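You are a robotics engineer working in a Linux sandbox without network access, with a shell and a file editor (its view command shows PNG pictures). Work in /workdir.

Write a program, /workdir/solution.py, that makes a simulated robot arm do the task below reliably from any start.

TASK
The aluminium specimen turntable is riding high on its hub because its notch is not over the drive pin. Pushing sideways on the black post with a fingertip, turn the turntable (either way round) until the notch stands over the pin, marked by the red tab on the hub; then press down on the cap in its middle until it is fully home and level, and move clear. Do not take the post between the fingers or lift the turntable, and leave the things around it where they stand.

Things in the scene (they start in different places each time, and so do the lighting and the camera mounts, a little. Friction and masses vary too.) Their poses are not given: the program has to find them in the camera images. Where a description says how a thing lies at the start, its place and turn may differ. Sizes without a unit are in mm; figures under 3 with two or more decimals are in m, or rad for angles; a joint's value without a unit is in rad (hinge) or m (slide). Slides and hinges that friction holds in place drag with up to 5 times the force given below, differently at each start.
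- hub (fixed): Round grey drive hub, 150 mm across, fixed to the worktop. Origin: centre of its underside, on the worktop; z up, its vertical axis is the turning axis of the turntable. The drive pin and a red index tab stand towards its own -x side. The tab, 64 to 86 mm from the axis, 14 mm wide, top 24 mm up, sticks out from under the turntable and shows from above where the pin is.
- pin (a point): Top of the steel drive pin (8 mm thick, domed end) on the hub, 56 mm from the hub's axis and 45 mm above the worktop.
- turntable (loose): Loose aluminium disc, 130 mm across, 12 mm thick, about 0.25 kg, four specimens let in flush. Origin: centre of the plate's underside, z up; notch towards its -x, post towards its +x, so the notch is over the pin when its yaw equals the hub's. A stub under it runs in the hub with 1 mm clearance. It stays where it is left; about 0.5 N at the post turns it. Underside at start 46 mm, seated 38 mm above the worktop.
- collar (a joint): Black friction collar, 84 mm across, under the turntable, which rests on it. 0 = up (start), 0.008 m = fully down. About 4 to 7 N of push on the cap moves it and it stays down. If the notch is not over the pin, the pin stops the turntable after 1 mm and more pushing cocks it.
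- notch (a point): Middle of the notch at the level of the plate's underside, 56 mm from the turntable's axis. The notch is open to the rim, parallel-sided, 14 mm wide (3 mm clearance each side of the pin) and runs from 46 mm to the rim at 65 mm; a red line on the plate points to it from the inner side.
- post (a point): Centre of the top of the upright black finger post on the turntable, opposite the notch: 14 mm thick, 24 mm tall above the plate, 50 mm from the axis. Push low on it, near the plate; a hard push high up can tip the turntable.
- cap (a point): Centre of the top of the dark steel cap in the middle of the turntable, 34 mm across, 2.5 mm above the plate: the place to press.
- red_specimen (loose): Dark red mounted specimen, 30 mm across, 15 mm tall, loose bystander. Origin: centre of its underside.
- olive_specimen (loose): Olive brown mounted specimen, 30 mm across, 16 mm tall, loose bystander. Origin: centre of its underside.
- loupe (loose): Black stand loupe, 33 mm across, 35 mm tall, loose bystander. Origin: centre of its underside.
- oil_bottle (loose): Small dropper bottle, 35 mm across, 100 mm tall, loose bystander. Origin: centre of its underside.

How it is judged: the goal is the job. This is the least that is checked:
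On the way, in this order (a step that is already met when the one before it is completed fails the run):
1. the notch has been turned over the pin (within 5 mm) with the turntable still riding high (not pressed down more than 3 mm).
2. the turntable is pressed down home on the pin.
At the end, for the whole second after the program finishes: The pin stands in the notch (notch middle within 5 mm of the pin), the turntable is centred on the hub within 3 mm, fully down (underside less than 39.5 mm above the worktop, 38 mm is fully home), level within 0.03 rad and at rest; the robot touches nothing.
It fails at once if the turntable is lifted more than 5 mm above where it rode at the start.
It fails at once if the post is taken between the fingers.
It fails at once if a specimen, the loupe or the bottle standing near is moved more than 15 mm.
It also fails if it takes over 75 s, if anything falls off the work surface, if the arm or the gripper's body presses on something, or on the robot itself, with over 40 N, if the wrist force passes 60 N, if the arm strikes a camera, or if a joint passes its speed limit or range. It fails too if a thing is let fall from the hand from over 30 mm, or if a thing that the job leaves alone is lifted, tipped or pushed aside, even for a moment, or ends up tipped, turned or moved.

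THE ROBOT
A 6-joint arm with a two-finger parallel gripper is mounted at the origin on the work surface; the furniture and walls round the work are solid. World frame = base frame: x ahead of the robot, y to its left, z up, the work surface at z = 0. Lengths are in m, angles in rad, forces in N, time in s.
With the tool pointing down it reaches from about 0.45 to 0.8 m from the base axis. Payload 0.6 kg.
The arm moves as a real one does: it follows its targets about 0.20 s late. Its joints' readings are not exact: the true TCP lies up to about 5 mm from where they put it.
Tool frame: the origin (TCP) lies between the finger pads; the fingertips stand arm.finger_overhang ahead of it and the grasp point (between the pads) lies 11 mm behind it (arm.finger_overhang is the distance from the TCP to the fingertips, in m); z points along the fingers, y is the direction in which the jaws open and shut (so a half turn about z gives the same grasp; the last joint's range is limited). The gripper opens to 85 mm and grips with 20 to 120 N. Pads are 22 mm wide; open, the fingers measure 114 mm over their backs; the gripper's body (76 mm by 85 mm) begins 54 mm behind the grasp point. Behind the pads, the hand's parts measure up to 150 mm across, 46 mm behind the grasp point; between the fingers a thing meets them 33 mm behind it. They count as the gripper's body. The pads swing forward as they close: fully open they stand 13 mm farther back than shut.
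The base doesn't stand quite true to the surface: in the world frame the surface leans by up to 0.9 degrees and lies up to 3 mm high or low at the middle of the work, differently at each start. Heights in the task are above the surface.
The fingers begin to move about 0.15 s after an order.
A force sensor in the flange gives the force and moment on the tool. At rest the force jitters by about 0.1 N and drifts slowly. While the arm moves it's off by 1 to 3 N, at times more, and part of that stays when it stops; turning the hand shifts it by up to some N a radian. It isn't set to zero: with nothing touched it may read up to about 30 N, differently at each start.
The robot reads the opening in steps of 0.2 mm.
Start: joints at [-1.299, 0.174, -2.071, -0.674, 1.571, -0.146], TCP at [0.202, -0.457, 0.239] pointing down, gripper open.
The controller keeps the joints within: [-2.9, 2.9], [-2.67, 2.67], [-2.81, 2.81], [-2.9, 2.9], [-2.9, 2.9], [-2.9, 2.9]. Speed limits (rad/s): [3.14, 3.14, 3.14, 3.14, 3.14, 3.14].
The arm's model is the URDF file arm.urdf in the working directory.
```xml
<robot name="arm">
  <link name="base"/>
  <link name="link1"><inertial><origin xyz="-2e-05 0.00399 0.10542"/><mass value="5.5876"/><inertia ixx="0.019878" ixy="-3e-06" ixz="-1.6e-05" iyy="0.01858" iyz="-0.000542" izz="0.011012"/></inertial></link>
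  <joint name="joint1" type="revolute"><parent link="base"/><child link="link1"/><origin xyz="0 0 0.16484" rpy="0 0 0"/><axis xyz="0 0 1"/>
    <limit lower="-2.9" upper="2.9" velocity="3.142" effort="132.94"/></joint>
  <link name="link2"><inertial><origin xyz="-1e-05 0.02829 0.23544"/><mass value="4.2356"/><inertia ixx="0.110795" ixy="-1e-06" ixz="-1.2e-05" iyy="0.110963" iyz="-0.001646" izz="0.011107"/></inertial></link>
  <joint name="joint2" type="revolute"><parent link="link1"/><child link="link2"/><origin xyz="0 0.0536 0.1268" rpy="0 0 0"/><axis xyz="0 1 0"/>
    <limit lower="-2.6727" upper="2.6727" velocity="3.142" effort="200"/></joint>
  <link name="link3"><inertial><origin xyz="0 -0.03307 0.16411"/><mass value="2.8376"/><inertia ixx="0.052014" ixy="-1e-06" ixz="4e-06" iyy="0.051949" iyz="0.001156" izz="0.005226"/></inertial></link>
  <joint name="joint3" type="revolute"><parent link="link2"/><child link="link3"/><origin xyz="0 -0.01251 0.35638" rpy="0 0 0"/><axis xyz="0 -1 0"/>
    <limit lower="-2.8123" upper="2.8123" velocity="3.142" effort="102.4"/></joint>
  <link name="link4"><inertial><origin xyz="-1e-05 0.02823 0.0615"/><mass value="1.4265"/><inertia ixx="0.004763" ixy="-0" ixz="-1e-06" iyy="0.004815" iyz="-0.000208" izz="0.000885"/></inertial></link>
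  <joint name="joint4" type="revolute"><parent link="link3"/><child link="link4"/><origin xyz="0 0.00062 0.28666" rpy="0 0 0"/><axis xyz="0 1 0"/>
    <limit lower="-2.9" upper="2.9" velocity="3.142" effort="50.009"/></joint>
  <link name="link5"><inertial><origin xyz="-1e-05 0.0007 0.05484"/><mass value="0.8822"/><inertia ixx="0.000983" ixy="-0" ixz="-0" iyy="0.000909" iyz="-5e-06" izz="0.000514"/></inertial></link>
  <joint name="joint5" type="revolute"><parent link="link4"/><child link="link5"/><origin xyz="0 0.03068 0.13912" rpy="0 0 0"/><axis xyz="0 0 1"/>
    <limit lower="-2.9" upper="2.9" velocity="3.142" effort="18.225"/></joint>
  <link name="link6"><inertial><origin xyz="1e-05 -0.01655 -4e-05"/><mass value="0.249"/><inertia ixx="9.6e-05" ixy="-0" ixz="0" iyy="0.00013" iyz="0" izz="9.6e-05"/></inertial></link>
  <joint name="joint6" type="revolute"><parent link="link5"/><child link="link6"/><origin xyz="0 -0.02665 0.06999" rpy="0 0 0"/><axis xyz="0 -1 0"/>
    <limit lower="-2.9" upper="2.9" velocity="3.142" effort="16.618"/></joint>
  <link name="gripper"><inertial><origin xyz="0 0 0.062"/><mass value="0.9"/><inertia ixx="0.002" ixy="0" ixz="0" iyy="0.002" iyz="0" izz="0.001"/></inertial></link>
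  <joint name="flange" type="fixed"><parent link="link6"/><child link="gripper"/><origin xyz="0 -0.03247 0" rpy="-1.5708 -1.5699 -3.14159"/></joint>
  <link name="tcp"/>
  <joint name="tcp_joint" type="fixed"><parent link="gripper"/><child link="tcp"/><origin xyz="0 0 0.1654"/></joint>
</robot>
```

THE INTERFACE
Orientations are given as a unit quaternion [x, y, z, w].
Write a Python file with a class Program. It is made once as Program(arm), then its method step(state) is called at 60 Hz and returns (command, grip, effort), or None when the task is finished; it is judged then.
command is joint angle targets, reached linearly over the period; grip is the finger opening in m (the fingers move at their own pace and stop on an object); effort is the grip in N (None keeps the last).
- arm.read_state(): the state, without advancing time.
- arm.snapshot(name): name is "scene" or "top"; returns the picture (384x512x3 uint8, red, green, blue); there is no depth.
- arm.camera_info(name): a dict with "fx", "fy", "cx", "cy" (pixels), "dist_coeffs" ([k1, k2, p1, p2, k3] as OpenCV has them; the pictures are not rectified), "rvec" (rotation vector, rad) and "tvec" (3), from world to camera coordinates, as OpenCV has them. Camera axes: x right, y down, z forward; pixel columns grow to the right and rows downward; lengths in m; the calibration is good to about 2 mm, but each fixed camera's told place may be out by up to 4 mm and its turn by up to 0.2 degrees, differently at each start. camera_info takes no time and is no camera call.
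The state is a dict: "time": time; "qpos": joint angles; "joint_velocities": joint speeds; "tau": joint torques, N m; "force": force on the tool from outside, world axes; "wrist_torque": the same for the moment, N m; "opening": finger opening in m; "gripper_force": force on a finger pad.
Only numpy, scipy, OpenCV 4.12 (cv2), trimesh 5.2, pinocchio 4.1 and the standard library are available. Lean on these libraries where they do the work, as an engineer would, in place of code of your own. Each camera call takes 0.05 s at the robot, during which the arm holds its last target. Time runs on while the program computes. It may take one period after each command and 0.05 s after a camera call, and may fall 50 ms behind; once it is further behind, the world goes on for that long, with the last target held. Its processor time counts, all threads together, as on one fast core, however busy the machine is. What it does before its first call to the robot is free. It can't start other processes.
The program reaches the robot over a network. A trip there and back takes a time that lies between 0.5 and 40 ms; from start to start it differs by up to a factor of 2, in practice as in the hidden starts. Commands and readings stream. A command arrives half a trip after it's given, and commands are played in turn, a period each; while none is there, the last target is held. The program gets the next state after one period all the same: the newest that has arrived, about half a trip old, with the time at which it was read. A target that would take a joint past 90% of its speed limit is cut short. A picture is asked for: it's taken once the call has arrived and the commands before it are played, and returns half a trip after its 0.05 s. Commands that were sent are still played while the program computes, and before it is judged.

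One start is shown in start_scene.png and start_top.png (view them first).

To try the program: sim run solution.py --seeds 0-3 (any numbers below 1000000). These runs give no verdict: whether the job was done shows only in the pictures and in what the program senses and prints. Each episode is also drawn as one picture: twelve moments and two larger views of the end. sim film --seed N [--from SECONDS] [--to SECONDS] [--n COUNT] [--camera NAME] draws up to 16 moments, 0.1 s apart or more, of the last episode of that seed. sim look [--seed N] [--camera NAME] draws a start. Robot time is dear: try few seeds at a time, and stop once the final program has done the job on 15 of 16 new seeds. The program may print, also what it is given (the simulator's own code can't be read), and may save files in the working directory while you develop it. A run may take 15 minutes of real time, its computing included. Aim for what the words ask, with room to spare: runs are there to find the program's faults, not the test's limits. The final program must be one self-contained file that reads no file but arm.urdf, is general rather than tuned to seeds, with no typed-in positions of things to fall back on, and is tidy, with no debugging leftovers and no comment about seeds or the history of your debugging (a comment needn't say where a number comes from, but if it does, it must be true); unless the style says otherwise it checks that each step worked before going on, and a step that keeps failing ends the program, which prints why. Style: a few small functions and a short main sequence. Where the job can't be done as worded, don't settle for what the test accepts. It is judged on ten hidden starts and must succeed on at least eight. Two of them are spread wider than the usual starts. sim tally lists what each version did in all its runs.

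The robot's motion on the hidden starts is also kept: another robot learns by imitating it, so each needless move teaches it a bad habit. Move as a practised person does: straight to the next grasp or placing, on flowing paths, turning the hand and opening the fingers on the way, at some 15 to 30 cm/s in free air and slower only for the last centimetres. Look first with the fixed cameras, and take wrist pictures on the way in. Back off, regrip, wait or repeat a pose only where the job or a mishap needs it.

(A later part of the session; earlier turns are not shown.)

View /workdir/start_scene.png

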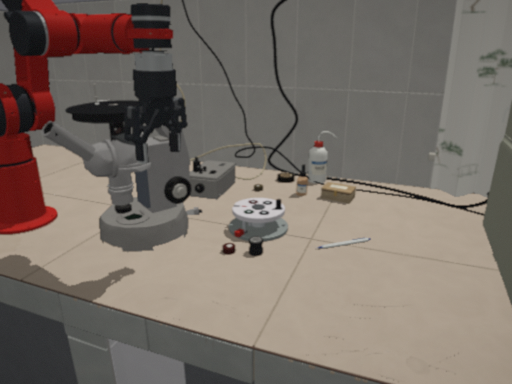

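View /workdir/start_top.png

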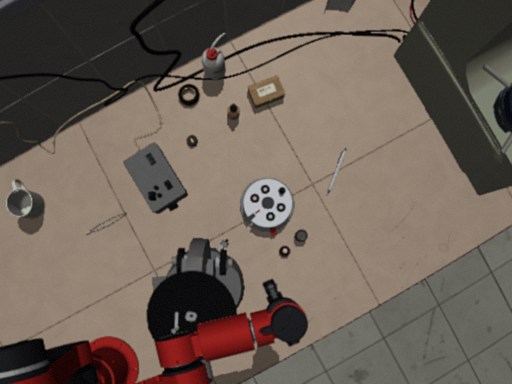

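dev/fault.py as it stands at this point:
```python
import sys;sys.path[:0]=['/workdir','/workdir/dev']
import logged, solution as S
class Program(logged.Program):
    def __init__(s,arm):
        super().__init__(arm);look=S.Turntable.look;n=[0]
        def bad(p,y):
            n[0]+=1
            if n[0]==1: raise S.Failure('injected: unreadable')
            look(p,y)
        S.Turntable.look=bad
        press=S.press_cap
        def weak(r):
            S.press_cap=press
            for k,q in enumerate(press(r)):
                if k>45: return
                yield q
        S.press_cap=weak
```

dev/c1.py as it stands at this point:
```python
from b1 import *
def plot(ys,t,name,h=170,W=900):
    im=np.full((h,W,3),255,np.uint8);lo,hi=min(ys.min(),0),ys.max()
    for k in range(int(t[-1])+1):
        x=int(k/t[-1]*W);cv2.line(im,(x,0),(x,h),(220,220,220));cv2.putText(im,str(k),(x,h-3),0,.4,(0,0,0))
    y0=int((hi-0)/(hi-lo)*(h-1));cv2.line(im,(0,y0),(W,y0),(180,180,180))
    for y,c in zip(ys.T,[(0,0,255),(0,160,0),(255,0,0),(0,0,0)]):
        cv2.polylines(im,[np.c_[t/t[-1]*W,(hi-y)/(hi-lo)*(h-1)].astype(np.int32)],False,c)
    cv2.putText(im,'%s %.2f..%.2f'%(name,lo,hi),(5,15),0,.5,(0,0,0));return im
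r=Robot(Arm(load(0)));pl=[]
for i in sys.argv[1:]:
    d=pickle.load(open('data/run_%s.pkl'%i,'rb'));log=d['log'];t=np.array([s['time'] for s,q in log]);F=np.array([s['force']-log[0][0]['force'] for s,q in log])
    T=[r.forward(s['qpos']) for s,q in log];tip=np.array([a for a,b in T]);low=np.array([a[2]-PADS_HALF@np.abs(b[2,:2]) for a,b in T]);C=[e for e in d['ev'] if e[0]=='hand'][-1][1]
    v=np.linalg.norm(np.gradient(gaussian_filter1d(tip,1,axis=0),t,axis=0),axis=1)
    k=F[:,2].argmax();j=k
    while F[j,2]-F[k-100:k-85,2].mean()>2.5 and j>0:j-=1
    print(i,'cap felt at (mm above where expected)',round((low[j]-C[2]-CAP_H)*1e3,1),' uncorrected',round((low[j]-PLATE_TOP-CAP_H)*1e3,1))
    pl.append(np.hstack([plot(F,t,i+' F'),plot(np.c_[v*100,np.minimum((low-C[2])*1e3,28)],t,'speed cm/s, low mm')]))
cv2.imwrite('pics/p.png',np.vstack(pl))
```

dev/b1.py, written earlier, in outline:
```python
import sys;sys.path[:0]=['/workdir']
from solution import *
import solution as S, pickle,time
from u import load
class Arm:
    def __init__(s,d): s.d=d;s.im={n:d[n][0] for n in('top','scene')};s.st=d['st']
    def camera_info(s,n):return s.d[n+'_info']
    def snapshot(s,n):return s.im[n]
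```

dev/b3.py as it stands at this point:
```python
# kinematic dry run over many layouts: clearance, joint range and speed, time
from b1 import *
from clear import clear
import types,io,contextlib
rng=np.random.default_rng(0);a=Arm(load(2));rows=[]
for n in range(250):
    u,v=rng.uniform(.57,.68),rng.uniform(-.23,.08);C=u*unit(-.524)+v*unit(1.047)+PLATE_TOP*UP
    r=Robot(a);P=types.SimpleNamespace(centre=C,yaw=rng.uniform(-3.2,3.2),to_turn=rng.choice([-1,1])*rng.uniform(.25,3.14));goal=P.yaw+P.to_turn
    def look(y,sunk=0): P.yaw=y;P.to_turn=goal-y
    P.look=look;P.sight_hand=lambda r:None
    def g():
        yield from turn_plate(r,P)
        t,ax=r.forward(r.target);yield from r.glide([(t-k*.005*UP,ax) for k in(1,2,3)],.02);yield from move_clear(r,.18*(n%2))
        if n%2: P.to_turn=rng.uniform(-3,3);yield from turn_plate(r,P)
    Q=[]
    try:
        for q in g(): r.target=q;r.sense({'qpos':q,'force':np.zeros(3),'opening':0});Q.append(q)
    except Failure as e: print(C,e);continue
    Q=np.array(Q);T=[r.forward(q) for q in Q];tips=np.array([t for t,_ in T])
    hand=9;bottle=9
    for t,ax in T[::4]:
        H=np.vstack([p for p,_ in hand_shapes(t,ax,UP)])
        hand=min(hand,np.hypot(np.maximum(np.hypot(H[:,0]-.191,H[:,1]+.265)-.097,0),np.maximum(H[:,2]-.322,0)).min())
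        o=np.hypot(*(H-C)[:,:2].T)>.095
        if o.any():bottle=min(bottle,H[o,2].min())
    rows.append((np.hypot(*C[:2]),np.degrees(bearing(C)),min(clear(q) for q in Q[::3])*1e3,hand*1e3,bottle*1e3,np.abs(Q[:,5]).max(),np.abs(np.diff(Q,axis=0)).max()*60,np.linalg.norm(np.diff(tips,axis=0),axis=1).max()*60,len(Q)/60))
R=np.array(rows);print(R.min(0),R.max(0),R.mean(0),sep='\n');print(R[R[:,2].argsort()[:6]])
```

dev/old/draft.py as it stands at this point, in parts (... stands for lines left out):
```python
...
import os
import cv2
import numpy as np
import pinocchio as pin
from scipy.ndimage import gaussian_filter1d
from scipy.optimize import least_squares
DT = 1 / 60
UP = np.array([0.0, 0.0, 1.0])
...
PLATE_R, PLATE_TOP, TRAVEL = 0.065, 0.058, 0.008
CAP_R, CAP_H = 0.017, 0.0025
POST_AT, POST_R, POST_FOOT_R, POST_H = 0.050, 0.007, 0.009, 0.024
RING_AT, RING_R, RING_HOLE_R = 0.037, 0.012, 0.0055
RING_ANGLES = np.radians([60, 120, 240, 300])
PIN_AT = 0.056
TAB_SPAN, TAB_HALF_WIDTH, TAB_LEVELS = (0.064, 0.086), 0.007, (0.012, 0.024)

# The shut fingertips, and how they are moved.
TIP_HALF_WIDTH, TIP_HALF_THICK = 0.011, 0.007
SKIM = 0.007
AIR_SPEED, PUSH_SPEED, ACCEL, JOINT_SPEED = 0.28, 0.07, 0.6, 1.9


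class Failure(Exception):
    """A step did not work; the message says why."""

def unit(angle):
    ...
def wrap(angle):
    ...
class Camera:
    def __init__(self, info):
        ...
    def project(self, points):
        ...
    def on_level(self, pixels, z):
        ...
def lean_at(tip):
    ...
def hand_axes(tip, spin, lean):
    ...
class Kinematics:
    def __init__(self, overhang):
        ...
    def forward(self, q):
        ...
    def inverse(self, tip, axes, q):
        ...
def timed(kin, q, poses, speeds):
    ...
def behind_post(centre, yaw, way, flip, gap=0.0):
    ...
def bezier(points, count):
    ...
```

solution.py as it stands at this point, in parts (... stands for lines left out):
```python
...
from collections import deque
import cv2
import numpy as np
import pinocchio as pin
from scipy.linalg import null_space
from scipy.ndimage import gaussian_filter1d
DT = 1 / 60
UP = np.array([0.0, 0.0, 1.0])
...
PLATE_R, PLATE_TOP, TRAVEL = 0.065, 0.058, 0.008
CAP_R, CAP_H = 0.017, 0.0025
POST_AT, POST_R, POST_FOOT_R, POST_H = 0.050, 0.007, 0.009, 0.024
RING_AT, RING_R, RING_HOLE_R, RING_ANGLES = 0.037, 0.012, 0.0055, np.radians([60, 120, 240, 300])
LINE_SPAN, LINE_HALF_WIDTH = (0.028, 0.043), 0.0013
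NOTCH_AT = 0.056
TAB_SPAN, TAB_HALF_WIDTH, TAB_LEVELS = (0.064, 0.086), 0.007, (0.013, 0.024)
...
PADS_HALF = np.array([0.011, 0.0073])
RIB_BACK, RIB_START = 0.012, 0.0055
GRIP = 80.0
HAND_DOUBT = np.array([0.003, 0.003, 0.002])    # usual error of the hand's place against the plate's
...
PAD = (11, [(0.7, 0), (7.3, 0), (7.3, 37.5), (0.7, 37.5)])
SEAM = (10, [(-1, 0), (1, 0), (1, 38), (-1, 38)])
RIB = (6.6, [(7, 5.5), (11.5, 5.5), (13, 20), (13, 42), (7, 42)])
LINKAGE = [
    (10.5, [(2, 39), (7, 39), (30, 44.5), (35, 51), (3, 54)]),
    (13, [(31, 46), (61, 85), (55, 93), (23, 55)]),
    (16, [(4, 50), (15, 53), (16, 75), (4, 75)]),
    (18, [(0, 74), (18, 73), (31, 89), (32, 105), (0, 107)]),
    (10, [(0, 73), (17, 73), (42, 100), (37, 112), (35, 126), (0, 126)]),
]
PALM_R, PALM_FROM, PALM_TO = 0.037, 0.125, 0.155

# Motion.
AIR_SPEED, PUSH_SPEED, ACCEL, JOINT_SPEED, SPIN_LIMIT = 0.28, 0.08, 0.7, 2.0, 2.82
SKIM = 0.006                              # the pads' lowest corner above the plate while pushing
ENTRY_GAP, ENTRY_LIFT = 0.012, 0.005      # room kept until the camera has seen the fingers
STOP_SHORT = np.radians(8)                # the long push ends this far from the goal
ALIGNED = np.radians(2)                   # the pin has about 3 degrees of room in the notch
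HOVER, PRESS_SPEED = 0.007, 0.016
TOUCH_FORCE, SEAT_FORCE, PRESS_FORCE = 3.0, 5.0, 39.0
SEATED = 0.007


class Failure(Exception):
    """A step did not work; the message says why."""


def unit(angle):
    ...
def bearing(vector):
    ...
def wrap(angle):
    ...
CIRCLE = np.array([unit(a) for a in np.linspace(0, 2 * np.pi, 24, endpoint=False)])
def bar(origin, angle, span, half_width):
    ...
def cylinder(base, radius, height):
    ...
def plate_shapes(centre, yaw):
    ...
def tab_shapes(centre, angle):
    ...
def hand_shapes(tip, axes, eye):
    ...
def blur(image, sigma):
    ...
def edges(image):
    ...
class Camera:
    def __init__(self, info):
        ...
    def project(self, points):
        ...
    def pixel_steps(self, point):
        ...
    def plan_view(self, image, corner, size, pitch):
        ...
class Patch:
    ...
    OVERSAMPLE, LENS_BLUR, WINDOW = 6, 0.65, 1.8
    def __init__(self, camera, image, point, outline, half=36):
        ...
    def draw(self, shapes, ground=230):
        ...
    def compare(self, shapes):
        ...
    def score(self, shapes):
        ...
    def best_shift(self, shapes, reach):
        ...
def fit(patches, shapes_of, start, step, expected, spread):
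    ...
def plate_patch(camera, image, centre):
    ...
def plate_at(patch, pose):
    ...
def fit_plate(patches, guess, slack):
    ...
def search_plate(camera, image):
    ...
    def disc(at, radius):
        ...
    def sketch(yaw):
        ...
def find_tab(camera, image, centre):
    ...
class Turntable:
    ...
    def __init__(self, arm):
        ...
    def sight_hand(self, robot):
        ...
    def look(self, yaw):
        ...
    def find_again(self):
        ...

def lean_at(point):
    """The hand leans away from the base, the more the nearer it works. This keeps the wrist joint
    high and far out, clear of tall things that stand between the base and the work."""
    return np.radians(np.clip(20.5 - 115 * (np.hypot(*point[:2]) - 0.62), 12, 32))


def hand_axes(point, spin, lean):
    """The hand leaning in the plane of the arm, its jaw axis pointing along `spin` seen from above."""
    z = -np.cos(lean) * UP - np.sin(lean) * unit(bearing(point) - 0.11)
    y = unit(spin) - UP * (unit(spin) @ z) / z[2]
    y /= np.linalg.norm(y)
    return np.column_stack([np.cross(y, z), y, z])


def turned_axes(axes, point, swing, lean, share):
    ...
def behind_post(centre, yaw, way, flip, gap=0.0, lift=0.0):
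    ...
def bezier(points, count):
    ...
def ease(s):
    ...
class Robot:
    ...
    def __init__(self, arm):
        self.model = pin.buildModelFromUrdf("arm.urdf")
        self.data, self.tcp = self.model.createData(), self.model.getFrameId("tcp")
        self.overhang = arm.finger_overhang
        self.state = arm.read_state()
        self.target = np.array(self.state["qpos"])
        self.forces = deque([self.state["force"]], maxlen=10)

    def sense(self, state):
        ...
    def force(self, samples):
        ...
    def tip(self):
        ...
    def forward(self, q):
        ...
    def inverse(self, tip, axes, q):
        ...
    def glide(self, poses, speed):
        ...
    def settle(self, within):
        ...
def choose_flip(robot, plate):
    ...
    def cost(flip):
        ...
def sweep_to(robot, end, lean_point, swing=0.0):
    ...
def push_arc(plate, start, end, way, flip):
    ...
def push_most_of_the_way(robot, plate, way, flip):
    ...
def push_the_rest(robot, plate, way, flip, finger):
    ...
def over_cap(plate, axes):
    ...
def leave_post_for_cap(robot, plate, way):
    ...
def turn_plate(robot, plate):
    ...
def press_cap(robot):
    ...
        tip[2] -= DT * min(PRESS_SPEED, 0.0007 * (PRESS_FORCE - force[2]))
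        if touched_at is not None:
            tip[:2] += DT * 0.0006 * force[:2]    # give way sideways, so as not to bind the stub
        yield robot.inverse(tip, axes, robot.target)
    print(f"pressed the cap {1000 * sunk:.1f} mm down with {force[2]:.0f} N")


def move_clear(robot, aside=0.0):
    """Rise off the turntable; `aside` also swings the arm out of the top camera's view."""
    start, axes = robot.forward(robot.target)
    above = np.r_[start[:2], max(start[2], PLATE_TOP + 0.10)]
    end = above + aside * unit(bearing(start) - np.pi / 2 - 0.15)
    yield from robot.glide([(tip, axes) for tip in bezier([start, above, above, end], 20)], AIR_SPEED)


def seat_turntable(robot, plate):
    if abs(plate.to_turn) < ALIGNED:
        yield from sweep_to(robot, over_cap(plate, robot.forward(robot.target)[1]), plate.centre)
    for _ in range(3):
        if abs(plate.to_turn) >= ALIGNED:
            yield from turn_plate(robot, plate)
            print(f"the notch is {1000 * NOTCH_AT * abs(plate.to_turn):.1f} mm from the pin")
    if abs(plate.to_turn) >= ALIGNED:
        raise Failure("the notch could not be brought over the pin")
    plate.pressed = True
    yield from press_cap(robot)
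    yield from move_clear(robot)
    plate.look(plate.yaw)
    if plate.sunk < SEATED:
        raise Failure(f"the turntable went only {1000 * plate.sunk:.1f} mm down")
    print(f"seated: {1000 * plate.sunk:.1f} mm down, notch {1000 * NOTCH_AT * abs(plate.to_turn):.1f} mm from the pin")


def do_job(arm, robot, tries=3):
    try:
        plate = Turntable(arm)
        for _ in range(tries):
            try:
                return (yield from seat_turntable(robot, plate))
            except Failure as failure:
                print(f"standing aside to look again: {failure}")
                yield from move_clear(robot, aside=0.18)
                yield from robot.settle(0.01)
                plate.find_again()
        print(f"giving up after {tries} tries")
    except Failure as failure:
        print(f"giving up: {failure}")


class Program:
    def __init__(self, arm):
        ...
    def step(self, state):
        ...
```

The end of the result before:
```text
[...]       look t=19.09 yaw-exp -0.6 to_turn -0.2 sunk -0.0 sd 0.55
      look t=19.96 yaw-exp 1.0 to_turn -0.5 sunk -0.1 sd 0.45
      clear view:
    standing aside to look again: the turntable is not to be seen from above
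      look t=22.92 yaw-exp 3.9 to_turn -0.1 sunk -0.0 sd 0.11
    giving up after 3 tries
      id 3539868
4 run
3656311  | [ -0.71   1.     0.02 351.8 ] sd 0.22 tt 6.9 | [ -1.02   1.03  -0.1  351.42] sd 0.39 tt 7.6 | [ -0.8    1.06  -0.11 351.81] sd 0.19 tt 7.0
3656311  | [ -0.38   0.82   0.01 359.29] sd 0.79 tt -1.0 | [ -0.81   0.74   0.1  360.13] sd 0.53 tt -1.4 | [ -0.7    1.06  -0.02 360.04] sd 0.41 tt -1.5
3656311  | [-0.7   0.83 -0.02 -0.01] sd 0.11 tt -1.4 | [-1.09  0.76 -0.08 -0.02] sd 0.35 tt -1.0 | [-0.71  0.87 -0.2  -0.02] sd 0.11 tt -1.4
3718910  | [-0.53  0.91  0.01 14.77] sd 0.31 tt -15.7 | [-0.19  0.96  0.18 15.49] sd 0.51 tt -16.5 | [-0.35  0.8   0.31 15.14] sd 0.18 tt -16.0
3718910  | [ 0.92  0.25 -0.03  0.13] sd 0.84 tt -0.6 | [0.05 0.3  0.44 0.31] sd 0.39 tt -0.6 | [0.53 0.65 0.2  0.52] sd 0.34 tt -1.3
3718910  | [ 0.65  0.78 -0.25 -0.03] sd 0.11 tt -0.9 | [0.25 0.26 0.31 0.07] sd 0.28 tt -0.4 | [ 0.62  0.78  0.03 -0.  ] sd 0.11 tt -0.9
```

```bash
cd /workdir; python3 - <<'E'
s=open('solution.py').read()
def rep(a,b):
    global s
    assert a in s,a
    s=s.replace(a,b)
i=s.index("def move_clear");j=s.index("def seat_turntable")
s=s[:i]+'''def move_clear(robot):
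    start, axes = robot.forward(robot.target)
    above = np.r_[start[:2], max(start[2], CLEAR_HEIGHT)]
    yield from robot.glide([(tip, axes) for tip in bezier([start, above], 20)], AIR_SPEED)


def stand_aside(robot):
    """Rise and swing back to the side the arm started on, out of the top camera's view."""
    yield from move_clear(robot)
    start, _ = robot.forward(robot.target)
    end = np.hypot(*start[:2]) * unit(robot.start_bearing) + CLEAR_HEIGHT * UP
    yield from sweep_to(robot, end, end, robot.start_bearing - bearing(start))
    yield from robot.settle(0.01)


'''+s[j:]
rep('''                yield from move_clear(robot, aside=0.18)
                yield from robot.settle(0.01)
''','''                yield from stand_aside(robot)
''')
rep('''        self.forces = deque(''','''        self.start_bearing = bearing(self.tip())
        self.forces = deque(''')
rep("HOVER, PRESS_SPEED = 0.007, 0.016","HOVER, CLEAR_HEIGHT, PRESS_SPEED = 0.007, 0.16, 0.016")
rep("SEATED = 0.007\n","SEATED = 0.007                            # seen at least this far down, the turntable is home\n")
rep('''def hand_axes(point, spin, lean):
    """The hand leaning in the plane of the arm, its jaw axis pointing along `spin` seen from above."""
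    z = -np.cos(lean) * UP - np.sin(lean) * unit(bearing(point) - 0.11)''','''def hand_axes(point, spin, lean):
    """The hand leaning in the plane of the arm, its jaw axis pointing along `spin` seen from above."""
    z = -np.cos(lean) * UP - np.sin(lean) * unit(bearing(point) - ARM_SKEW)''')
rep("SKIM = 0.006 ","ARM_SKEW = 0.11                           # between the arm's plane and the line from base to hand\nSKIM = 0.006 ")
open('solution.py','w').write(s)
s=open('dev/b3.py').read()
rep("yield from move_clear(r,.18*(n%2))","yield from (stand_aside if n%2 else move_clear)(r)")
open('dev/b3.py','w').write(s)
E
python3 dev/b3.py; sim run dev/fault.py --seeds 14 | grep -v drawn; sed -n '1,62p;300,600p' solution.py; awk 'length>120' solution.py
```

```text
[  0.57 -50.76  15.54  50.89  97.17   0.37   1.07   0.26   6.18]
[  0.71 -22.66  70.96  67.08 173.68   2.82   2.15   0.28  17.42]
[  0.64 -36.95  34.07  65.37 121.63   1.88   1.86   0.28  10.65]
[[  0.6  -43.72  15.54  66.04 121.51   1.94   2.14   0.28  14.28]
 [  0.6  -40.56  15.6   60.23 152.4    1.75   2.06   0.28   6.2 ]
 [  0.6  -46.66  16.1   64.16 128.36   1.6    2.08   0.27   7.37]
 [  0.62 -41.59  16.55  64.53 134.76   1.71   2.13   0.28  14.43]
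 [  0.59 -45.34  16.73  61.32 129.83   2.82   1.9    0.28   7.62]
 [  0.6  -44.39  16.76  61.1  102.56   1.44   1.83   0.28  10.98]]
seed 14: ran (24.89 s, 0.21 s of it while the program computed)
  peaks (forces smoothed over 0.04 s; joint_speed as a share of its limit): {'wrist_N': 26.81, 'joint_speed': 0.44}
  printed:
      hand t=3.11 [ 0.592 -0.263  0.057] err [-2.1  2.5  0.9] turn 48 post rel 109
    standing aside to look again: injected: unreadable
      look t=8.21 yaw-exp -3.7 to_turn 7.4 sunk -0.2 sd 0.12
      hand t=11.09 [ 0.591 -0.262  0.057] err [-1.4  1.9  0.9] turn 7 post rel 150
      look t=11.98 yaw-exp 0.0 to_turn 7.3 sunk -0.1 sd 0.16
      look t=12.73 yaw-exp 0.1 to_turn 0.6 sunk -0.1 sd 0.19
      look t=13.62 yaw-exp -0.1 to_turn 0.2 sunk -0.1 sd 0.36
    the notch is 0.2 mm from the pin
      look t=15.38 yaw-exp 0.1 to_turn -0.2 sunk 0.1 sd 0.23
    standing aside to look again: the turntable went only 0.1 mm down
      look t=18.20 yaw-exp 3.8 to_turn -0.2 sunk 1.3 sd 0.12
    pressed the cap 8.7 mm down with 16 N
      look t=23.52 yaw-exp 0.7 to_turn -0.9 sunk 8.0 sd 0.18
    seated: 8.0 mm down, notch 0.9 mm from the pin
      id 3539868
1 run
"""Turn the specimen turntable by its post until the notch is over the pin, then press it home.

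The top camera finds the turntable and the red tab. The shut fingers are set down behind the post,
the scene camera shows how far they really are from where the joints put them, and the back of one
finger pushes the post round. Both cameras read the plate's markings to finish the turn, and the
cap is pressed down by feel.
"""
from collections import deque

import cv2
import numpy as np
import pinocchio as pin
from scipy.linalg import null_space
from scipy.ndimage import gaussian_filter1d

DT = 1 / 60
UP = np.array([0.0, 0.0, 1.0])

# The turntable and its hub.
PLATE_R, PLATE_TOP, TRAVEL = 0.065, 0.058, 0.008
CAP_R, CAP_H = 0.017, 0.0025
POST_AT, POST_R, POST_FOOT_R, POST_H = 0.050, 0.007, 0.009, 0.024
RING_AT, RING_R, RING_HOLE_R, RING_ANGLES = 0.037, 0.012, 0.0055, np.radians([60, 120, 240, 300])
LINE_SPAN, LINE_HALF_WIDTH = (0.028, 0.043), 0.0013
NOTCH_AT = 0.056
TAB_SPAN, TAB_HALF_WIDTH, TAB_LEVELS = (0.064, 0.086), 0.007, (0.013, 0.024)

# The shut fingers: two pads, each backed by a rib that starts a little above the tips.
PADS_HALF = np.array([0.011, 0.0073])
RIB_BACK, RIB_START = 0.012, 0.0055
GRIP = 80.0
HAND_DOUBT = np.array([0.003, 0.003, 0.002])    # usual error of the hand's place against the plate's
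# Half of the shut hand, in mm: (half width, outline as (out from the middle, up from the tips)).
PAD = (11, [(0.7, 0), (7.3, 0), (7.3, 37.5), (0.7, 37.5)])
SEAM = (10, [(-1, 0), (1, 0), (1, 38), (-1, 38)])
RIB = (6.6, [(7, 5.5), (11.5, 5.5), (13, 20), (13, 42), (7, 42)])
LINKAGE = [
    (10.5, [(2, 39), (7, 39), (30, 44.5), (35, 51), (3, 54)]),
    (13, [(31, 46), (61, 85), (55, 93), (23, 55)]),
    (16, [(4, 50), (15, 53), (16, 75), (4, 75)]),
    (18, [(0, 74), (18, 73), (31, 89), (32, 105), (0, 107)]),
    (10, [(0, 73), (17, 73), (42, 100), (37, 112), (35, 126), (0, 126)]),
]
PALM_R, PALM_FROM, PALM_TO = 0.037, 0.125, 0.155

# Motion.
AIR_SPEED, PUSH_SPEED, ACCEL, JOINT_SPEED, SPIN_LIMIT = 0.28, 0.08, 0.7, 2.0, 2.82
ARM_SKEW = 0.11                           # between the arm's plane and the line from base to hand
SKIM = 0.006                              # the pads' lowest corner above the plate while pushing
ENTRY_GAP, ENTRY_LIFT = 0.012, 0.005      # room kept until the camera has seen the fingers
STOP_SHORT = np.radians(8)                # the long push ends this far from the goal
ALIGNED = np.radians(2)                   # the pin has about 3 degrees of room in the notch
HOVER, CLEAR_HEIGHT, PRESS_SPEED = 0.007, 0.16, 0.016
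TOUCH_FORCE, SEAT_FORCE, PRESS_FORCE = 3.0, 5.0, 39.0
SEATED = 0.007                            # seen at least this far down, the turntable is home


class Failure(Exception):
    """A step did not work; the message says why."""


def unit(angle):
        patches = [plate_patch(camera, self.arm.snapshot(name), self.seen_at[name])
                   for name, camera in self.cameras.items()]
        guesses = [np.array([0, 0, z, yaw + turn]) for turn in np.radians(np.arange(-21, 22, 3))
                   for z in (np.linspace(0, -TRAVEL, 3) if self.pressed else [0])]
        guess = max(guesses, key=lambda pose: sum(p.score(plate_at(p, pose)) for p in patches))
        pose, doubt = fit_plate(patches, guess, (0.0008, 0.0008, 0.003 if self.pressed else 0.0004))
        if doubt[3] > np.radians(1):
            raise Failure("the plate's markings cannot be read")
        self.sunk, self.yaw = -pose[2], pose[3]
        self.to_turn = wrap(self.pin_angle - bearing(pose[:3] - NOTCH_AT * unit(self.yaw)))

    def find_again(self):
        self.look(search_plate(self.cameras["top"], self.arm.snapshot("top"))[1])


# ---------------------------------------------------------------------------------------- moving
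# A pose is (middle of the fingertips, the hand's axes as columns).

def lean_at(point):
    """The hand leans away from the base, the more the nearer it works. This keeps the wrist joint
    high and far out, clear of tall things that stand between the base and the work."""
    return np.radians(np.clip(20.5 - 115 * (np.hypot(*point[:2]) - 0.62), 12, 32))


def hand_axes(point, spin, lean):
    """The hand leaning in the plane of the arm, its jaw axis pointing along `spin` seen from above."""
    z = -np.cos(lean) * UP - np.sin(lean) * unit(bearing(point) - ARM_SKEW)
    y = unit(spin) - UP * (unit(spin) @ z) / z[2]
    y /= np.linalg.norm(y)
    return np.column_stack([np.cross(y, z), y, z])


def turned_axes(axes, point, swing, lean, share):
    """`axes` turned by `swing` about the vertical, and brought `share` of the way to `lean`."""
    now = np.arccos(min(1, -axes[2, 2]))
    return hand_axes(point, bearing(axes[:, 1]) + swing, now + share * (lean - now))


def behind_post(centre, yaw, way, flip, gap=0.0, lift=0.0):
    """The pose that has a finger's rib `gap` behind the post, to turn the plate `way` (+1 or -1) round."""
    out, ahead = unit(yaw), way * unit(yaw + np.pi / 2)
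    post = centre + POST_AT * out
    axes = hand_axes(post, yaw + np.pi / 2 + flip, lean_at(post))
    along, face = -axes[:, 2], axes[:, 1] * np.sign(axes[:, 1] @ ahead)
    rib = RIB_BACK * face + RIB_START * along
    # Pushing away from the base, the rib overhangs the post; it climbs a little as it goes, because
    # sliding down would wedge the post and tip the plate.
    climbing = 0.0155 + 0.002 * out @ unit(bearing(centre))
    height = max(climbing, SKIM + PADS_HALF @ np.abs(axes[2, :2]) + rib[2])
    slant = along / along[2]
    back = POST_R + gap + max(0, slant @ ahead) * (POST_H - height)
    inward = (slant @ out) * (POST_H - 0.003 - height)
    return post - back * ahead - inward * out + (height + lift) * UP - rib, axes


def bezier(points, count):
    s = np.linspace(0, 1, count + 1)[1:, None, None]
    points = np.array(points, float)[None]
    while points.shape[1] > 1:
        points = (1 - s) * points[:, :-1] + s * points[:, 1:]
    return points[:, 0]


def ease(s):
    s = np.clip(s, 0, 1)
    return s * s * (3 - 2 * s)


class Robot:
    """The arm's kinematics, last target and newest readings. Its moves yield a target per period."""

    def __init__(self, arm):
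        self.model = pin.buildModelFromUrdf("arm.urdf")
        self.data, self.tcp = self.model.createData(), self.model.getFrameId("tcp")
        self.overhang = arm.finger_overhang
        self.state = arm.read_state()
        self.target = np.array(self.state["qpos"])
        self.start_bearing = bearing(self.tip())
        self.forces = deque([self.state["force"]], maxlen=10)

    def sense(self, state):
        self.state = state
        self.forces.append(state["force"])

    def force(self, samples):
        return np.mean(list(self.forces)[-samples:], axis=0)

    def tip(self):
        return self.forward(self.state["qpos"])[0]

    def forward(self, q):
        pin.framesForwardKinematics(self.model, self.data, np.asarray(q))
        tcp = self.data.oMf[self.tcp]
        return tcp.translation + self.overhang * tcp.rotation[:, 2], tcp.rotation.copy()

    def inverse(self, tip, axes, q):
        for _ in range(40):
            now, now_axes = self.forward(q)
            error = np.r_[tip - now - self.overhang * (axes - now_axes)[:, 2], pin.log3(axes @ now_axes.T)]
            if np.abs(error).max() < 2e-5:
                return q
            J = pin.computeFrameJacobian(self.model, self.data, q, self.tcp, pin.LOCAL_WORLD_ALIGNED)
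            change = np.linalg.solve(J.T @ J + 1e-6 * np.eye(6), J.T @ error)
            q = q + change / max(1, np.abs(change).max() / 0.4)
        raise Failure(f"the point {tip.round(3)} is out of reach")

    def glide(self, poses, speed):
        """Run through the poses from rest to rest, within `speed` (one value, or one per pose)."""
        path = [self.target]
        for pose in poses:
            path.append(self.inverse(*pose, path[-1]))
        path = np.array(path)
        path[:, 5] = np.clip(path[:, 5], -SPIN_LIMIT, SPIN_LIMIT)
        tips = [self.forward(self.target)[0]] + [tip for tip, _ in poses]
        turn = np.abs(np.diff(path, axis=0)).max(axis=1) + 1e-9
        length = np.maximum(np.linalg.norm(np.diff(tips, axis=0), axis=1), 0.04 * turn)
        v = np.r_[0, np.minimum(speed, JOINT_SPEED * length / turn)[:-1], 0]
        for i in range(len(length)):
            v[i + 1] = min(v[i + 1], np.sqrt(v[i] ** 2 + 2 * ACCEL * length[i]))
        for i in reversed(range(len(length))):
            v[i] = min(v[i], np.sqrt(v[i + 1] ** 2 + 2 * ACCEL * length[i]))
        times = np.r_[0, np.cumsum(2 * length / (v[:-1] + v[1:]))]
        ticks = np.arange(-3 * DT, times[-1] + 5 * DT, DT)
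        targets = np.column_stack([np.interp(ticks, times, joint) for joint in path.T])
        yield from gaussian_filter1d(targets, 2, axis=0, mode="nearest", radius=4)

    def settle(self, within):
        for _ in range(40):
            if np.linalg.norm(self.tip() - self.forward(self.target)[0]) < within:
                return
            yield self.target
        raise Failure("the hand is held back from its target")


# ----------------------------------------------------------------------------------------- steps

def choose_flip(robot, plate):
    """Which finger pushes, as half turns of the hand: the nearest that leaves the last joint room."""
    tip, axes = robot.forward(robot.target)
    swing = wrap(plate.yaw + np.pi / 2 - bearing(axes[:, 1]))

    def cost(flip):
        first = robot.target[5] - swing - flip + bearing(plate.centre) - bearing(tip)
        beyond = np.maximum(np.abs([first, first - plate.to_turn]) - SPIN_LIMIT + 0.15, 0)
        return abs(first - robot.target[5]) + beyond @ (50, 150)

    flip = min(np.pi * np.arange(-2, 3), key=cost)
    return flip, swing + flip


def sweep_to(robot, end, lean_point, swing=0.0):
    """Arch over the things on the bench and come down on `end`, turning the hand by `swing` and
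    leaning it to suit `lean_point` on the way."""
    start, axes = robot.forward(robot.target)
    arch = np.clip(0.35 * np.linalg.norm(end - start), 0.05, 0.10)
    polar = [(np.hypot(*p[:2]), bearing(p), p[2]) for p in (start, end + arch * UP, end + 0.05 * UP, end)]
    tips = np.array([r * unit(angle) + z * UP for r, angle, z in bezier(polar, 50)])
    poses = [(tip, turned_axes(axes, tip + k * (lean_point - end), k * swing, lean_at(lean_point), k))
             for tip, k in zip(tips, ease(np.arange(1, 51) / 38))]
    yield from robot.glide(poses, np.clip(5 * np.linalg.norm(tips - end, axis=1), 0.06, AIR_SPEED))


def push_arc(plate, start, end, way, flip):
    yaws = np.linspace(start, end, 3 + int(abs(end - start) / 0.05))[1:]
    return [behind_post(plate.centre, yaw, way, flip) for yaw in yaws]


def push_most_of_the_way(robot, plate, way, flip):
    """Sight the hand, close in on the post and push it round; returns the yaw the finger has reached."""
    unsighted = plate.centre
    plate.sight_hand(robot)
    turn = abs(plate.to_turn) - STOP_SHORT
    finger = plate.yaw + way * turn
    share = np.linspace(0.1, 1, 10)
    close_in = [behind_post(unsighted + k * (plate.centre - unsighted), plate.yaw + way * s * min(turn, 0),
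                            way, flip, ENTRY_GAP * (1 - s), ENTRY_LIFT * (1 - k))
                for s, k in zip(share, ease(share / 0.7))]
    arc = push_arc(plate, plate.yaw, finger, way, flip) if turn > 0 else []
    yield from robot.glide(close_in + arc, [PUSH_SPEED / 2] * len(close_in) + [PUSH_SPEED] * len(arc))
    return finger


def push_the_rest(robot, plate, way, flip, finger):
    """Push on by what the cameras say is left; once the plate is seen to follow, one push is enough."""
    for _ in range(8):
        yield from robot.settle(0.0006)
        before = plate.yaw
        plate.look(finger if way * (finger - before) > 0 else before)
        if way * plate.to_turn < ALIGNED / 2:
            return
        yield from robot.glide(push_arc(plate, finger, finger + plate.to_turn, way, flip), PUSH_SPEED / 2)
        finger += plate.to_turn
        if way * wrap(plate.yaw - before) > ALIGNED:
            yield from robot.settle(0.0006)
            return
    raise Failure("the turntable does not follow the finger")


def over_cap(plate, axes):
    """Where the fingertips go for the pads' lowest edge to hover over the middle of the cap."""
    lowest = -axes[:, :2] @ (PADS_HALF * np.clip(axes[2, :2] / 0.1, -1, 1))
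    return plate.centre + (CAP_H + HOVER) * UP - lowest


def leave_post_for_cap(robot, plate, way):
    """Ease back off the post and curve inwards past it, so that the rib does not brush it."""
    start, axes = robot.forward(robot.target)
    end = over_cap(plate, axes)
    off_post = start - 0.014 * way * unit(plate.yaw + np.pi / 2) + 0.003 * UP
    tips = bezier([start, off_post, off_post - 0.03 * unit(plate.yaw), end + 0.008 * UP, end], 20)
    yield from robot.glide([(tip, turned_axes(axes, tip, 0, lean_at(end), k))
                            for tip, k in zip(tips, ease(np.arange(1, 21) / 20))], 0.15)


def turn_plate(robot, plate):
    """Turn the notch over the pin the shorter way round, and end hovering over the cap."""
    way = np.sign(plate.to_turn)
    flip, swing = choose_flip(robot, plate)
    entry, _ = behind_post(plate.centre, plate.yaw, way, flip, ENTRY_GAP, ENTRY_LIFT)
    yield from sweep_to(robot, entry, plate.centre + POST_AT * unit(plate.yaw), swing)
    yield from robot.settle(0.002)
    if robot.state["opening"] > 0.003:
        raise Failure("the fingers did not shut")
    finger = yield from push_most_of_the_way(robot, plate, way, flip)
    yield from push_the_rest(robot, plate, way, flip, finger)
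    yield from leave_post_for_cap(robot, plate, way)
    plate.look(plate.yaw + plate.to_turn)


def press_cap(robot):
    """Press down, ever more slowly as the force grows, until the collar has slid and met its stop."""
    yield from robot.settle(0.001)
    tip, axes = robot.forward(robot.target)
    free, floor = robot.force(10), tip[2] - HOVER - TRAVEL - 0.02
    touched_at = sliding_force = None
    for _ in range(int(8 / DT)):
        force, height = robot.force(3) - free, robot.tip()[2]
        if touched_at is None and force[2] > TOUCH_FORCE:
            touched_at = height
        sunk = 0 if touched_at is None else touched_at - height
        if sunk < 0.6 * TRAVEL:
            sliding_force = force[2]
        at_stop = sunk > 0.9 * TRAVEL and force[2] > sliding_force + SEAT_FORCE
        if at_stop or force[2] > PRESS_FORCE - 1 or tip[2] < floor:
            break
        tip[2] -= DT * min(PRESS_SPEED, 0.0007 * (PRESS_FORCE - force[2]))
        if touched_at is not None:
            tip[:2] += DT * 0.0006 * force[:2]    # give way sideways, so as not to bind the stub
        yield robot.inverse(tip, axes, robot.target)
    print(f"pressed the cap {1000 * sunk:.1f} mm down with {force[2]:.0f} N")


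def move_clear(robot):
    start, axes = robot.forward(robot.target)
    above = np.r_[start[:2], max(start[2], CLEAR_HEIGHT)]
    yield from robot.glide([(tip, axes) for tip in bezier([start, above], 20)], AIR_SPEED)


def stand_aside(robot):
    """Rise and swing back to the side the arm started on, out of the top camera's view."""
    yield from move_clear(robot)
    start, _ = robot.forward(robot.target)
    end = np.hypot(*start[:2]) * unit(robot.start_bearing) + CLEAR_HEIGHT * UP
    yield from sweep_to(robot, end, end, robot.start_bearing - bearing(start))
    yield from robot.settle(0.01)


def seat_turntable(robot, plate):
    if abs(plate.to_turn) < ALIGNED:
        yield from sweep_to(robot, over_cap(plate, robot.forward(robot.target)[1]), plate.centre)
    for _ in range(3):
        if abs(plate.to_turn) >= ALIGNED:
            yield from turn_plate(robot, plate)
            print(f"the notch is {1000 * NOTCH_AT * abs(plate.to_turn):.1f} mm from the pin")
    if abs(plate.to_turn) >= ALIGNED:
        raise Failure("the notch could not be brought over the pin")
    plate.pressed = True
    yield from press_cap(robot)
    yield from move_clear(robot)
    plate.look(plate.yaw)
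    if plate.sunk < SEATED:
        raise Failure(f"the turntable went only {1000 * plate.sunk:.1f} mm down")
    print(f"seated: {1000 * plate.sunk:.1f} mm down, notch {1000 * NOTCH_AT * abs(plate.to_turn):.1f} mm from the pin")


def do_job(arm, robot, tries=3):
    try:
        plate = Turntable(arm)
        for _ in range(tries):
            try:
                return (yield from seat_turntable(robot, plate))
            except Failure as failure:
                print(f"standing aside to look again: {failure}")
                yield from stand_aside(robot)
                plate.find_again()
        print(f"giving up after {tries} tries")
    except Failure as failure:
        print(f"giving up: {failure}")


class Program:
```

```bash
cd /workdir; sim run solution.py --seeds 100-115 | grep -v -e drawn -e printed | sed 's/(forces smoothed.*limit)//'; sim film --seed 100 --from 3 --to 5.5 --n 6 --camera scene; ls -t pics | head -20; python3 -c "
import cv2,glob,os;f=max(glob.glob('pics/part*'),key=os.path.getmtime);print(f,cv2.imread(f).shape)"
```

```text
seed 100: ran (9.32 s)
  peaks : {'wrist_N': 25.9, 'joint_speed': 0.62}
    the notch is 0.2 mm from the pin
    pressed the cap 8.8 mm down with 16 N
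    seated: 8.0 mm down, notch 2.4 mm from the pin
seed 101: ran (10.36 s)
  peaks : {'wrist_N': 22.46, 'joint_speed': 0.47}
    the notch is 0.8 mm from the pin
    pressed the cap 8.4 mm down with 13 N
    seated: 8.1 mm down, notch 0.7 mm from the pin
seed 102: ran (9.68 s)
  peaks : {'wrist_N': 26.49, 'joint_speed': 0.54}
    the notch is 0.1 mm from the pin
    pressed the cap 8.7 mm down with 16 N
    seated: 7.7 mm down, notch 1.6 mm from the pin
seed 103: ran (9.77 s)
  peaks : {'wrist_N': 27.47, 'joint_speed': 0.56}
    the notch is 0.7 mm from the pin
    pressed the cap 8.5 mm down with 16 N
    seated: 8.2 mm down, notch 1.6 mm from the pin
seed 104: ran (10.48 s)
  peaks : {'wrist_N': 27.26, 'joint_speed': 0.56}
    the notch is 0.2 mm from the pin
    pressed the cap 8.6 mm down with 16 N
    seated: 8.3 mm down, notch 0.8 mm from the pin
seed 105: ran (16.76 s)
  peaks : {'wrist_N': 27.58, 'joint_speed': 0.5}
    standing aside to look again: the hand is held back from its target
    the notch is 0.2 mm from the pin
    pressed the cap 8.6 mm down with 17 N
    seated: 8.1 mm down, notch 0.0 mm from the pin
seed 106: ran (10.35 s)
  peaks : {'wrist_N': 26.32, 'joint_speed': 0.55}
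    the notch is 0.4 mm from the pin
    pressed the cap 8.8 mm down with 15 N
    seated: 7.8 mm down, notch 1.7 mm from the pin
seed 107: ran (8.83 s)
  peaks : {'wrist_N': 26.12, 'joint_speed': 0.41}
    the notch is 1.2 mm from the pin
    pressed the cap 8.6 mm down with 15 N
    seated: 8.3 mm down, notch 2.3 mm from the pin
seed 108: ran (8.77 s)
  peaks : {'wrist_N': 25.01, 'joint_speed': 0.33}
    the notch is 0.1 mm from the pin
    pressed the cap 8.5 mm down with 15 N
    seated: 8.0 mm down, notch 0.3 mm from the pin
seed 109: ran (10.26 s)
  peaks : {'wrist_N': 27.71, 'joint_speed': 0.65}
    the notch is 0.1 mm from the pin
    pressed the cap 8.5 mm down with 16 N
    seated: 8.4 mm down, notch 1.4 mm from the pin
seed 110: ran (9.68 s)
  peaks : {'wrist_N': 25.95, 'joint_speed': 0.42}
    the notch is 0.9 mm from the pin
    pressed the cap 8.7 mm down with 16 N
    seated: 7.8 mm down, notch 0.9 mm from the pin
seed 111: ran (9.1 s)
  peaks : {'wrist_N': 27.46, 'joint_speed': 0.5}
    the notch is 0.9 mm from the pin
    pressed the cap 8.6 mm down with 16 N
    seated: 8.2 mm down, notch 2.6 mm from the pin
seed 112: ran (11.67 s)
  peaks : {'wrist_N': 26.17, 'joint_speed': 0.46}
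    the notch is 0.1 mm from the pin
    pressed the cap 8.7 mm down with 15 N
    seated: 8.4 mm down, notch 1.5 mm from the pin
seed 113: ran (10.62 s)
  peaks : {'wrist_N': 26.92, 'joint_speed': 0.62}
    the notch is 0.2 mm from the pin
    pressed the cap 8.6 mm down with 16 N
    seated: 7.9 mm down, notch 0.7 mm from the pin
seed 114: ran (10.28 s)
  peaks : {'wrist_N': 24.67, 'joint_speed': 0.44}
    the notch is 1.6 mm from the pin
    pressed the cap 8.7 mm down with 15 N
    seated: 8.1 mm down, notch 0.5 mm from the pin
seed 115: ran (10.41 s)
  peaks : {'wrist_N': 25.22, 'joint_speed': 0.44}
    the notch is 1.0 mm from the pin
    pressed the cap 8.7 mm down with 15 N
    seated: 8.3 mm down, notch 1.0 mm from the pin
16 run
picture: /workdir/pics/part_2_100.png
part_2_100.png
film_48_115.png
film_48_114.png
film_48_113.png
film_48_112.png
film_48_111.png
film_48_110.png
film_48_109.png
film_48_108.png
film_48_107.png
film_48_106.png
film_48_105.png
film_48_104.png
film_48_103.png
film_48_102.png
film_48_101.png
film_48_100.png
film_32_14.png
film_31_14.png
film_31_13.png
pics/part_2_100.png (600, 1200, 3)
```

```bash
cd /workdir; sim run dev/logged.py --seeds 105 | tee /tmp/o; python3 dev/c1.py $(grep ' id ' /tmp/o | awk '{print $2}'); sim film --seed 105 --from 2.4 --to 6 --n 12 --camera scene
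```

View /workdir/pics/p.png

View /workdir/pics/film_48_105.png

```text
seed 105: ran (16.93 s, 0.19 s of it while the program computed)
  peaks (forces smoothed over 0.04 s; joint_speed as a share of its limit): {'wrist_N': 26.73, 'joint_speed': 0.5}
  printed:
      hand t=2.48 [ 0.562 -0.373  0.058] err [-1.5  1.2 -0.1] turn 100 post rel -78
    standing aside to look again: the hand is held back from its target
      look t=8.22 yaw-exp -4.3 to_turn 3.0 sunk -0.1 sd 0.12
      hand t=10.73 [ 0.561 -0.372  0.058] err [-0.5  0.3 -0.2] turn 3 post rel 19
      look t=11.66 yaw-exp 0.2 to_turn 2.9 sunk 0.0 sd 0.24
      look t=12.14 yaw-exp 3.0 to_turn -0.0 sunk 0.0 sd 0.24
      look t=13.11 yaw-exp 0.3 to_turn -0.2 sunk 0.1 sd 0.39
    the notch is 0.2 mm from the pin
    pressed the cap 8.6 mm down with 16 N
      look t=15.57 yaw-exp -0.5 to_turn 0.1 sunk 8.0 sd 0.29
    seated: 8.0 mm down, notch 0.1 mm from the pin
      id 3351232
seed 105 drawn, picture: /workdir/pics/film_49_105.png
1 run
3351232 cap felt at (mm above where expected) 3.5  uncorrected 3.6
picture: /workdir/pics/part_3_105.png
```

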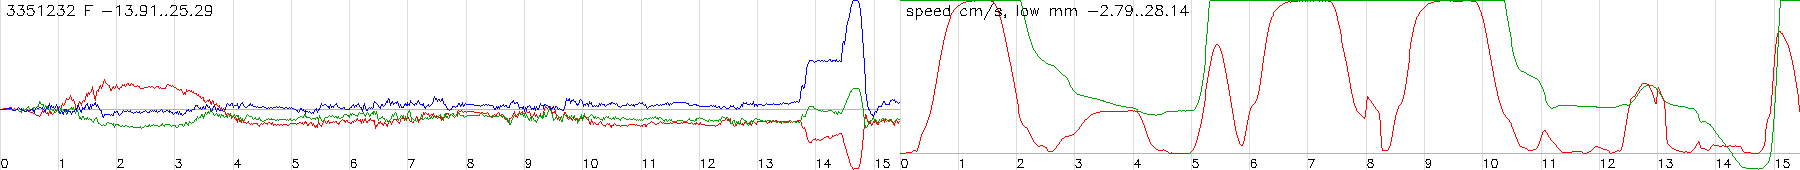

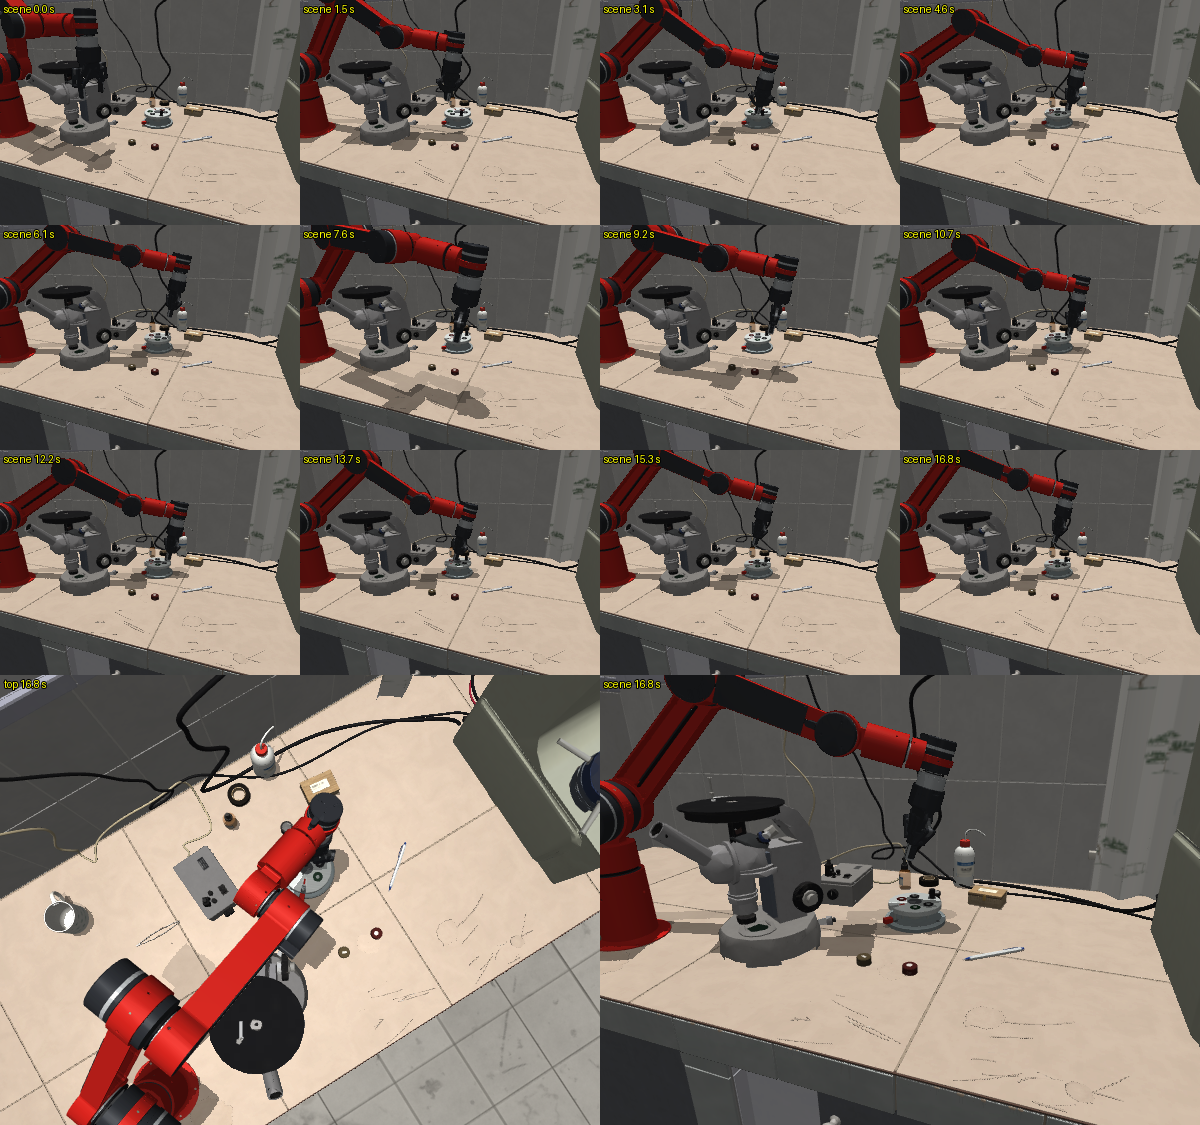

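```bash
cd /workdir; cat > dev/c5.py <<'E'
from b1 import *
r=Robot(Arm(load(0)));log=pickle.load(open('data/run_3351232.pkl','rb'))['log'];prev=None
for k,(s,q) in enumerate(log):
    if 4.1<s['time']<5.1 and k%4==0:
        t=r.forward(s['qpos'])[0];print('%.2f'%s['time'],(t-r.forward(q)[0])*1e3,'v',np.linalg.norm(t-r.forward(log[k-5][0]['qpos'])[0])*1e3,s['force'])
E
python3 dev/c5.py; python3 - <<'E'
s=open('solution.py').read()
def rep(a,b):
    global s
    assert a in s,a
    s=s.replace(a,b)
rep('''        for _ in range(40):
            if np.linalg.norm(self.tip() - self.forward(self.target)[0]) < within:
                return
            yield self.target
''','''        """Wait for the fingertips to get `within` of their target, or to come to rest close to it."""
        goal, trail = self.forward(self.target)[0], deque(maxlen=6)
        for _ in range(60):
            trail.append(self.tip())
            off = np.linalg.norm(trail[-1] - goal)
            resting = len(trail) == trail.maxlen and np.linalg.norm(trail[-1] - trail[0]) < 0.0003
            if off < within or (resting and off < 0.003):
                return
            yield self.target
''')
rep("SKIM = 0.006 ","SKIM = 0.007 ")
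open('solution.py','w').write(s)
E
sim run solution.py --seeds 105 | grep -v drawn
```

```text
4.17 [-6.39 -4.46 -1.07] v 5.787612400869002 [-0.02 -0.65  5.24]
4.23 [-3.86 -2.34 -1.22] v 4.324283784496878 [-0.78 -0.22  4.17]
4.30 [-2.36 -1.11 -1.33] v 2.6205837046427836 [-1.09 -0.14  5.  ]
4.37 [-1.56 -0.52 -1.36] v 1.3907368089430685 [-0.74 -0.65  4.37]
4.43 [-1.12 -0.16 -1.36] v 0.7676829064294816 [-1.22 -0.82  4.13]
4.50 [-0.77 -0.04 -1.1 ] v 0.5254154920171594 [-1.05 -1.22  4.34]
4.57 [-0.52 -0.12 -0.78] v 0.5305431423347592 [-0.78 -0.83  3.99]
4.63 [-0.4  -0.11 -0.68] v 0.20723983520185738 [-0.77 -0.88  4.17]
4.70 [-0.35 -0.04 -0.68] v 0.13035150487317876 [-1.25 -0.83  4.06]
4.77 [-0.29 -0.01 -0.64] v 0.11959695035410402 [-1.1  -0.85  4.26]
4.83 [-0.26  0.06 -0.64] v 0.099107740765938 [-1.16 -0.9   4.23]
4.90 [-0.25  0.06 -1.12] v 0.04841294663761906 [-1.1  -0.85  4.16]
4.97 [-0.21  0.08 -3.29] v 0.04445473673876471 [-1.09 -0.97  4.09]
5.03 [-0.32  0.24 -7.27] v 0.23706533862404736 [-0.73 -0.93  4.04]
seed 105: ran (9.78 s)
  peaks (forces smoothed over 0.04 s; joint_speed as a share of its limit): {'wrist_N': 27.33, 'joint_speed': 0.5}
  printed:
    the notch is 0.4 mm from the pin
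    pressed the cap 8.6 mm down with 16 N
    seated: 8.0 mm down, notch 0.6 mm from the pin
1 run
```

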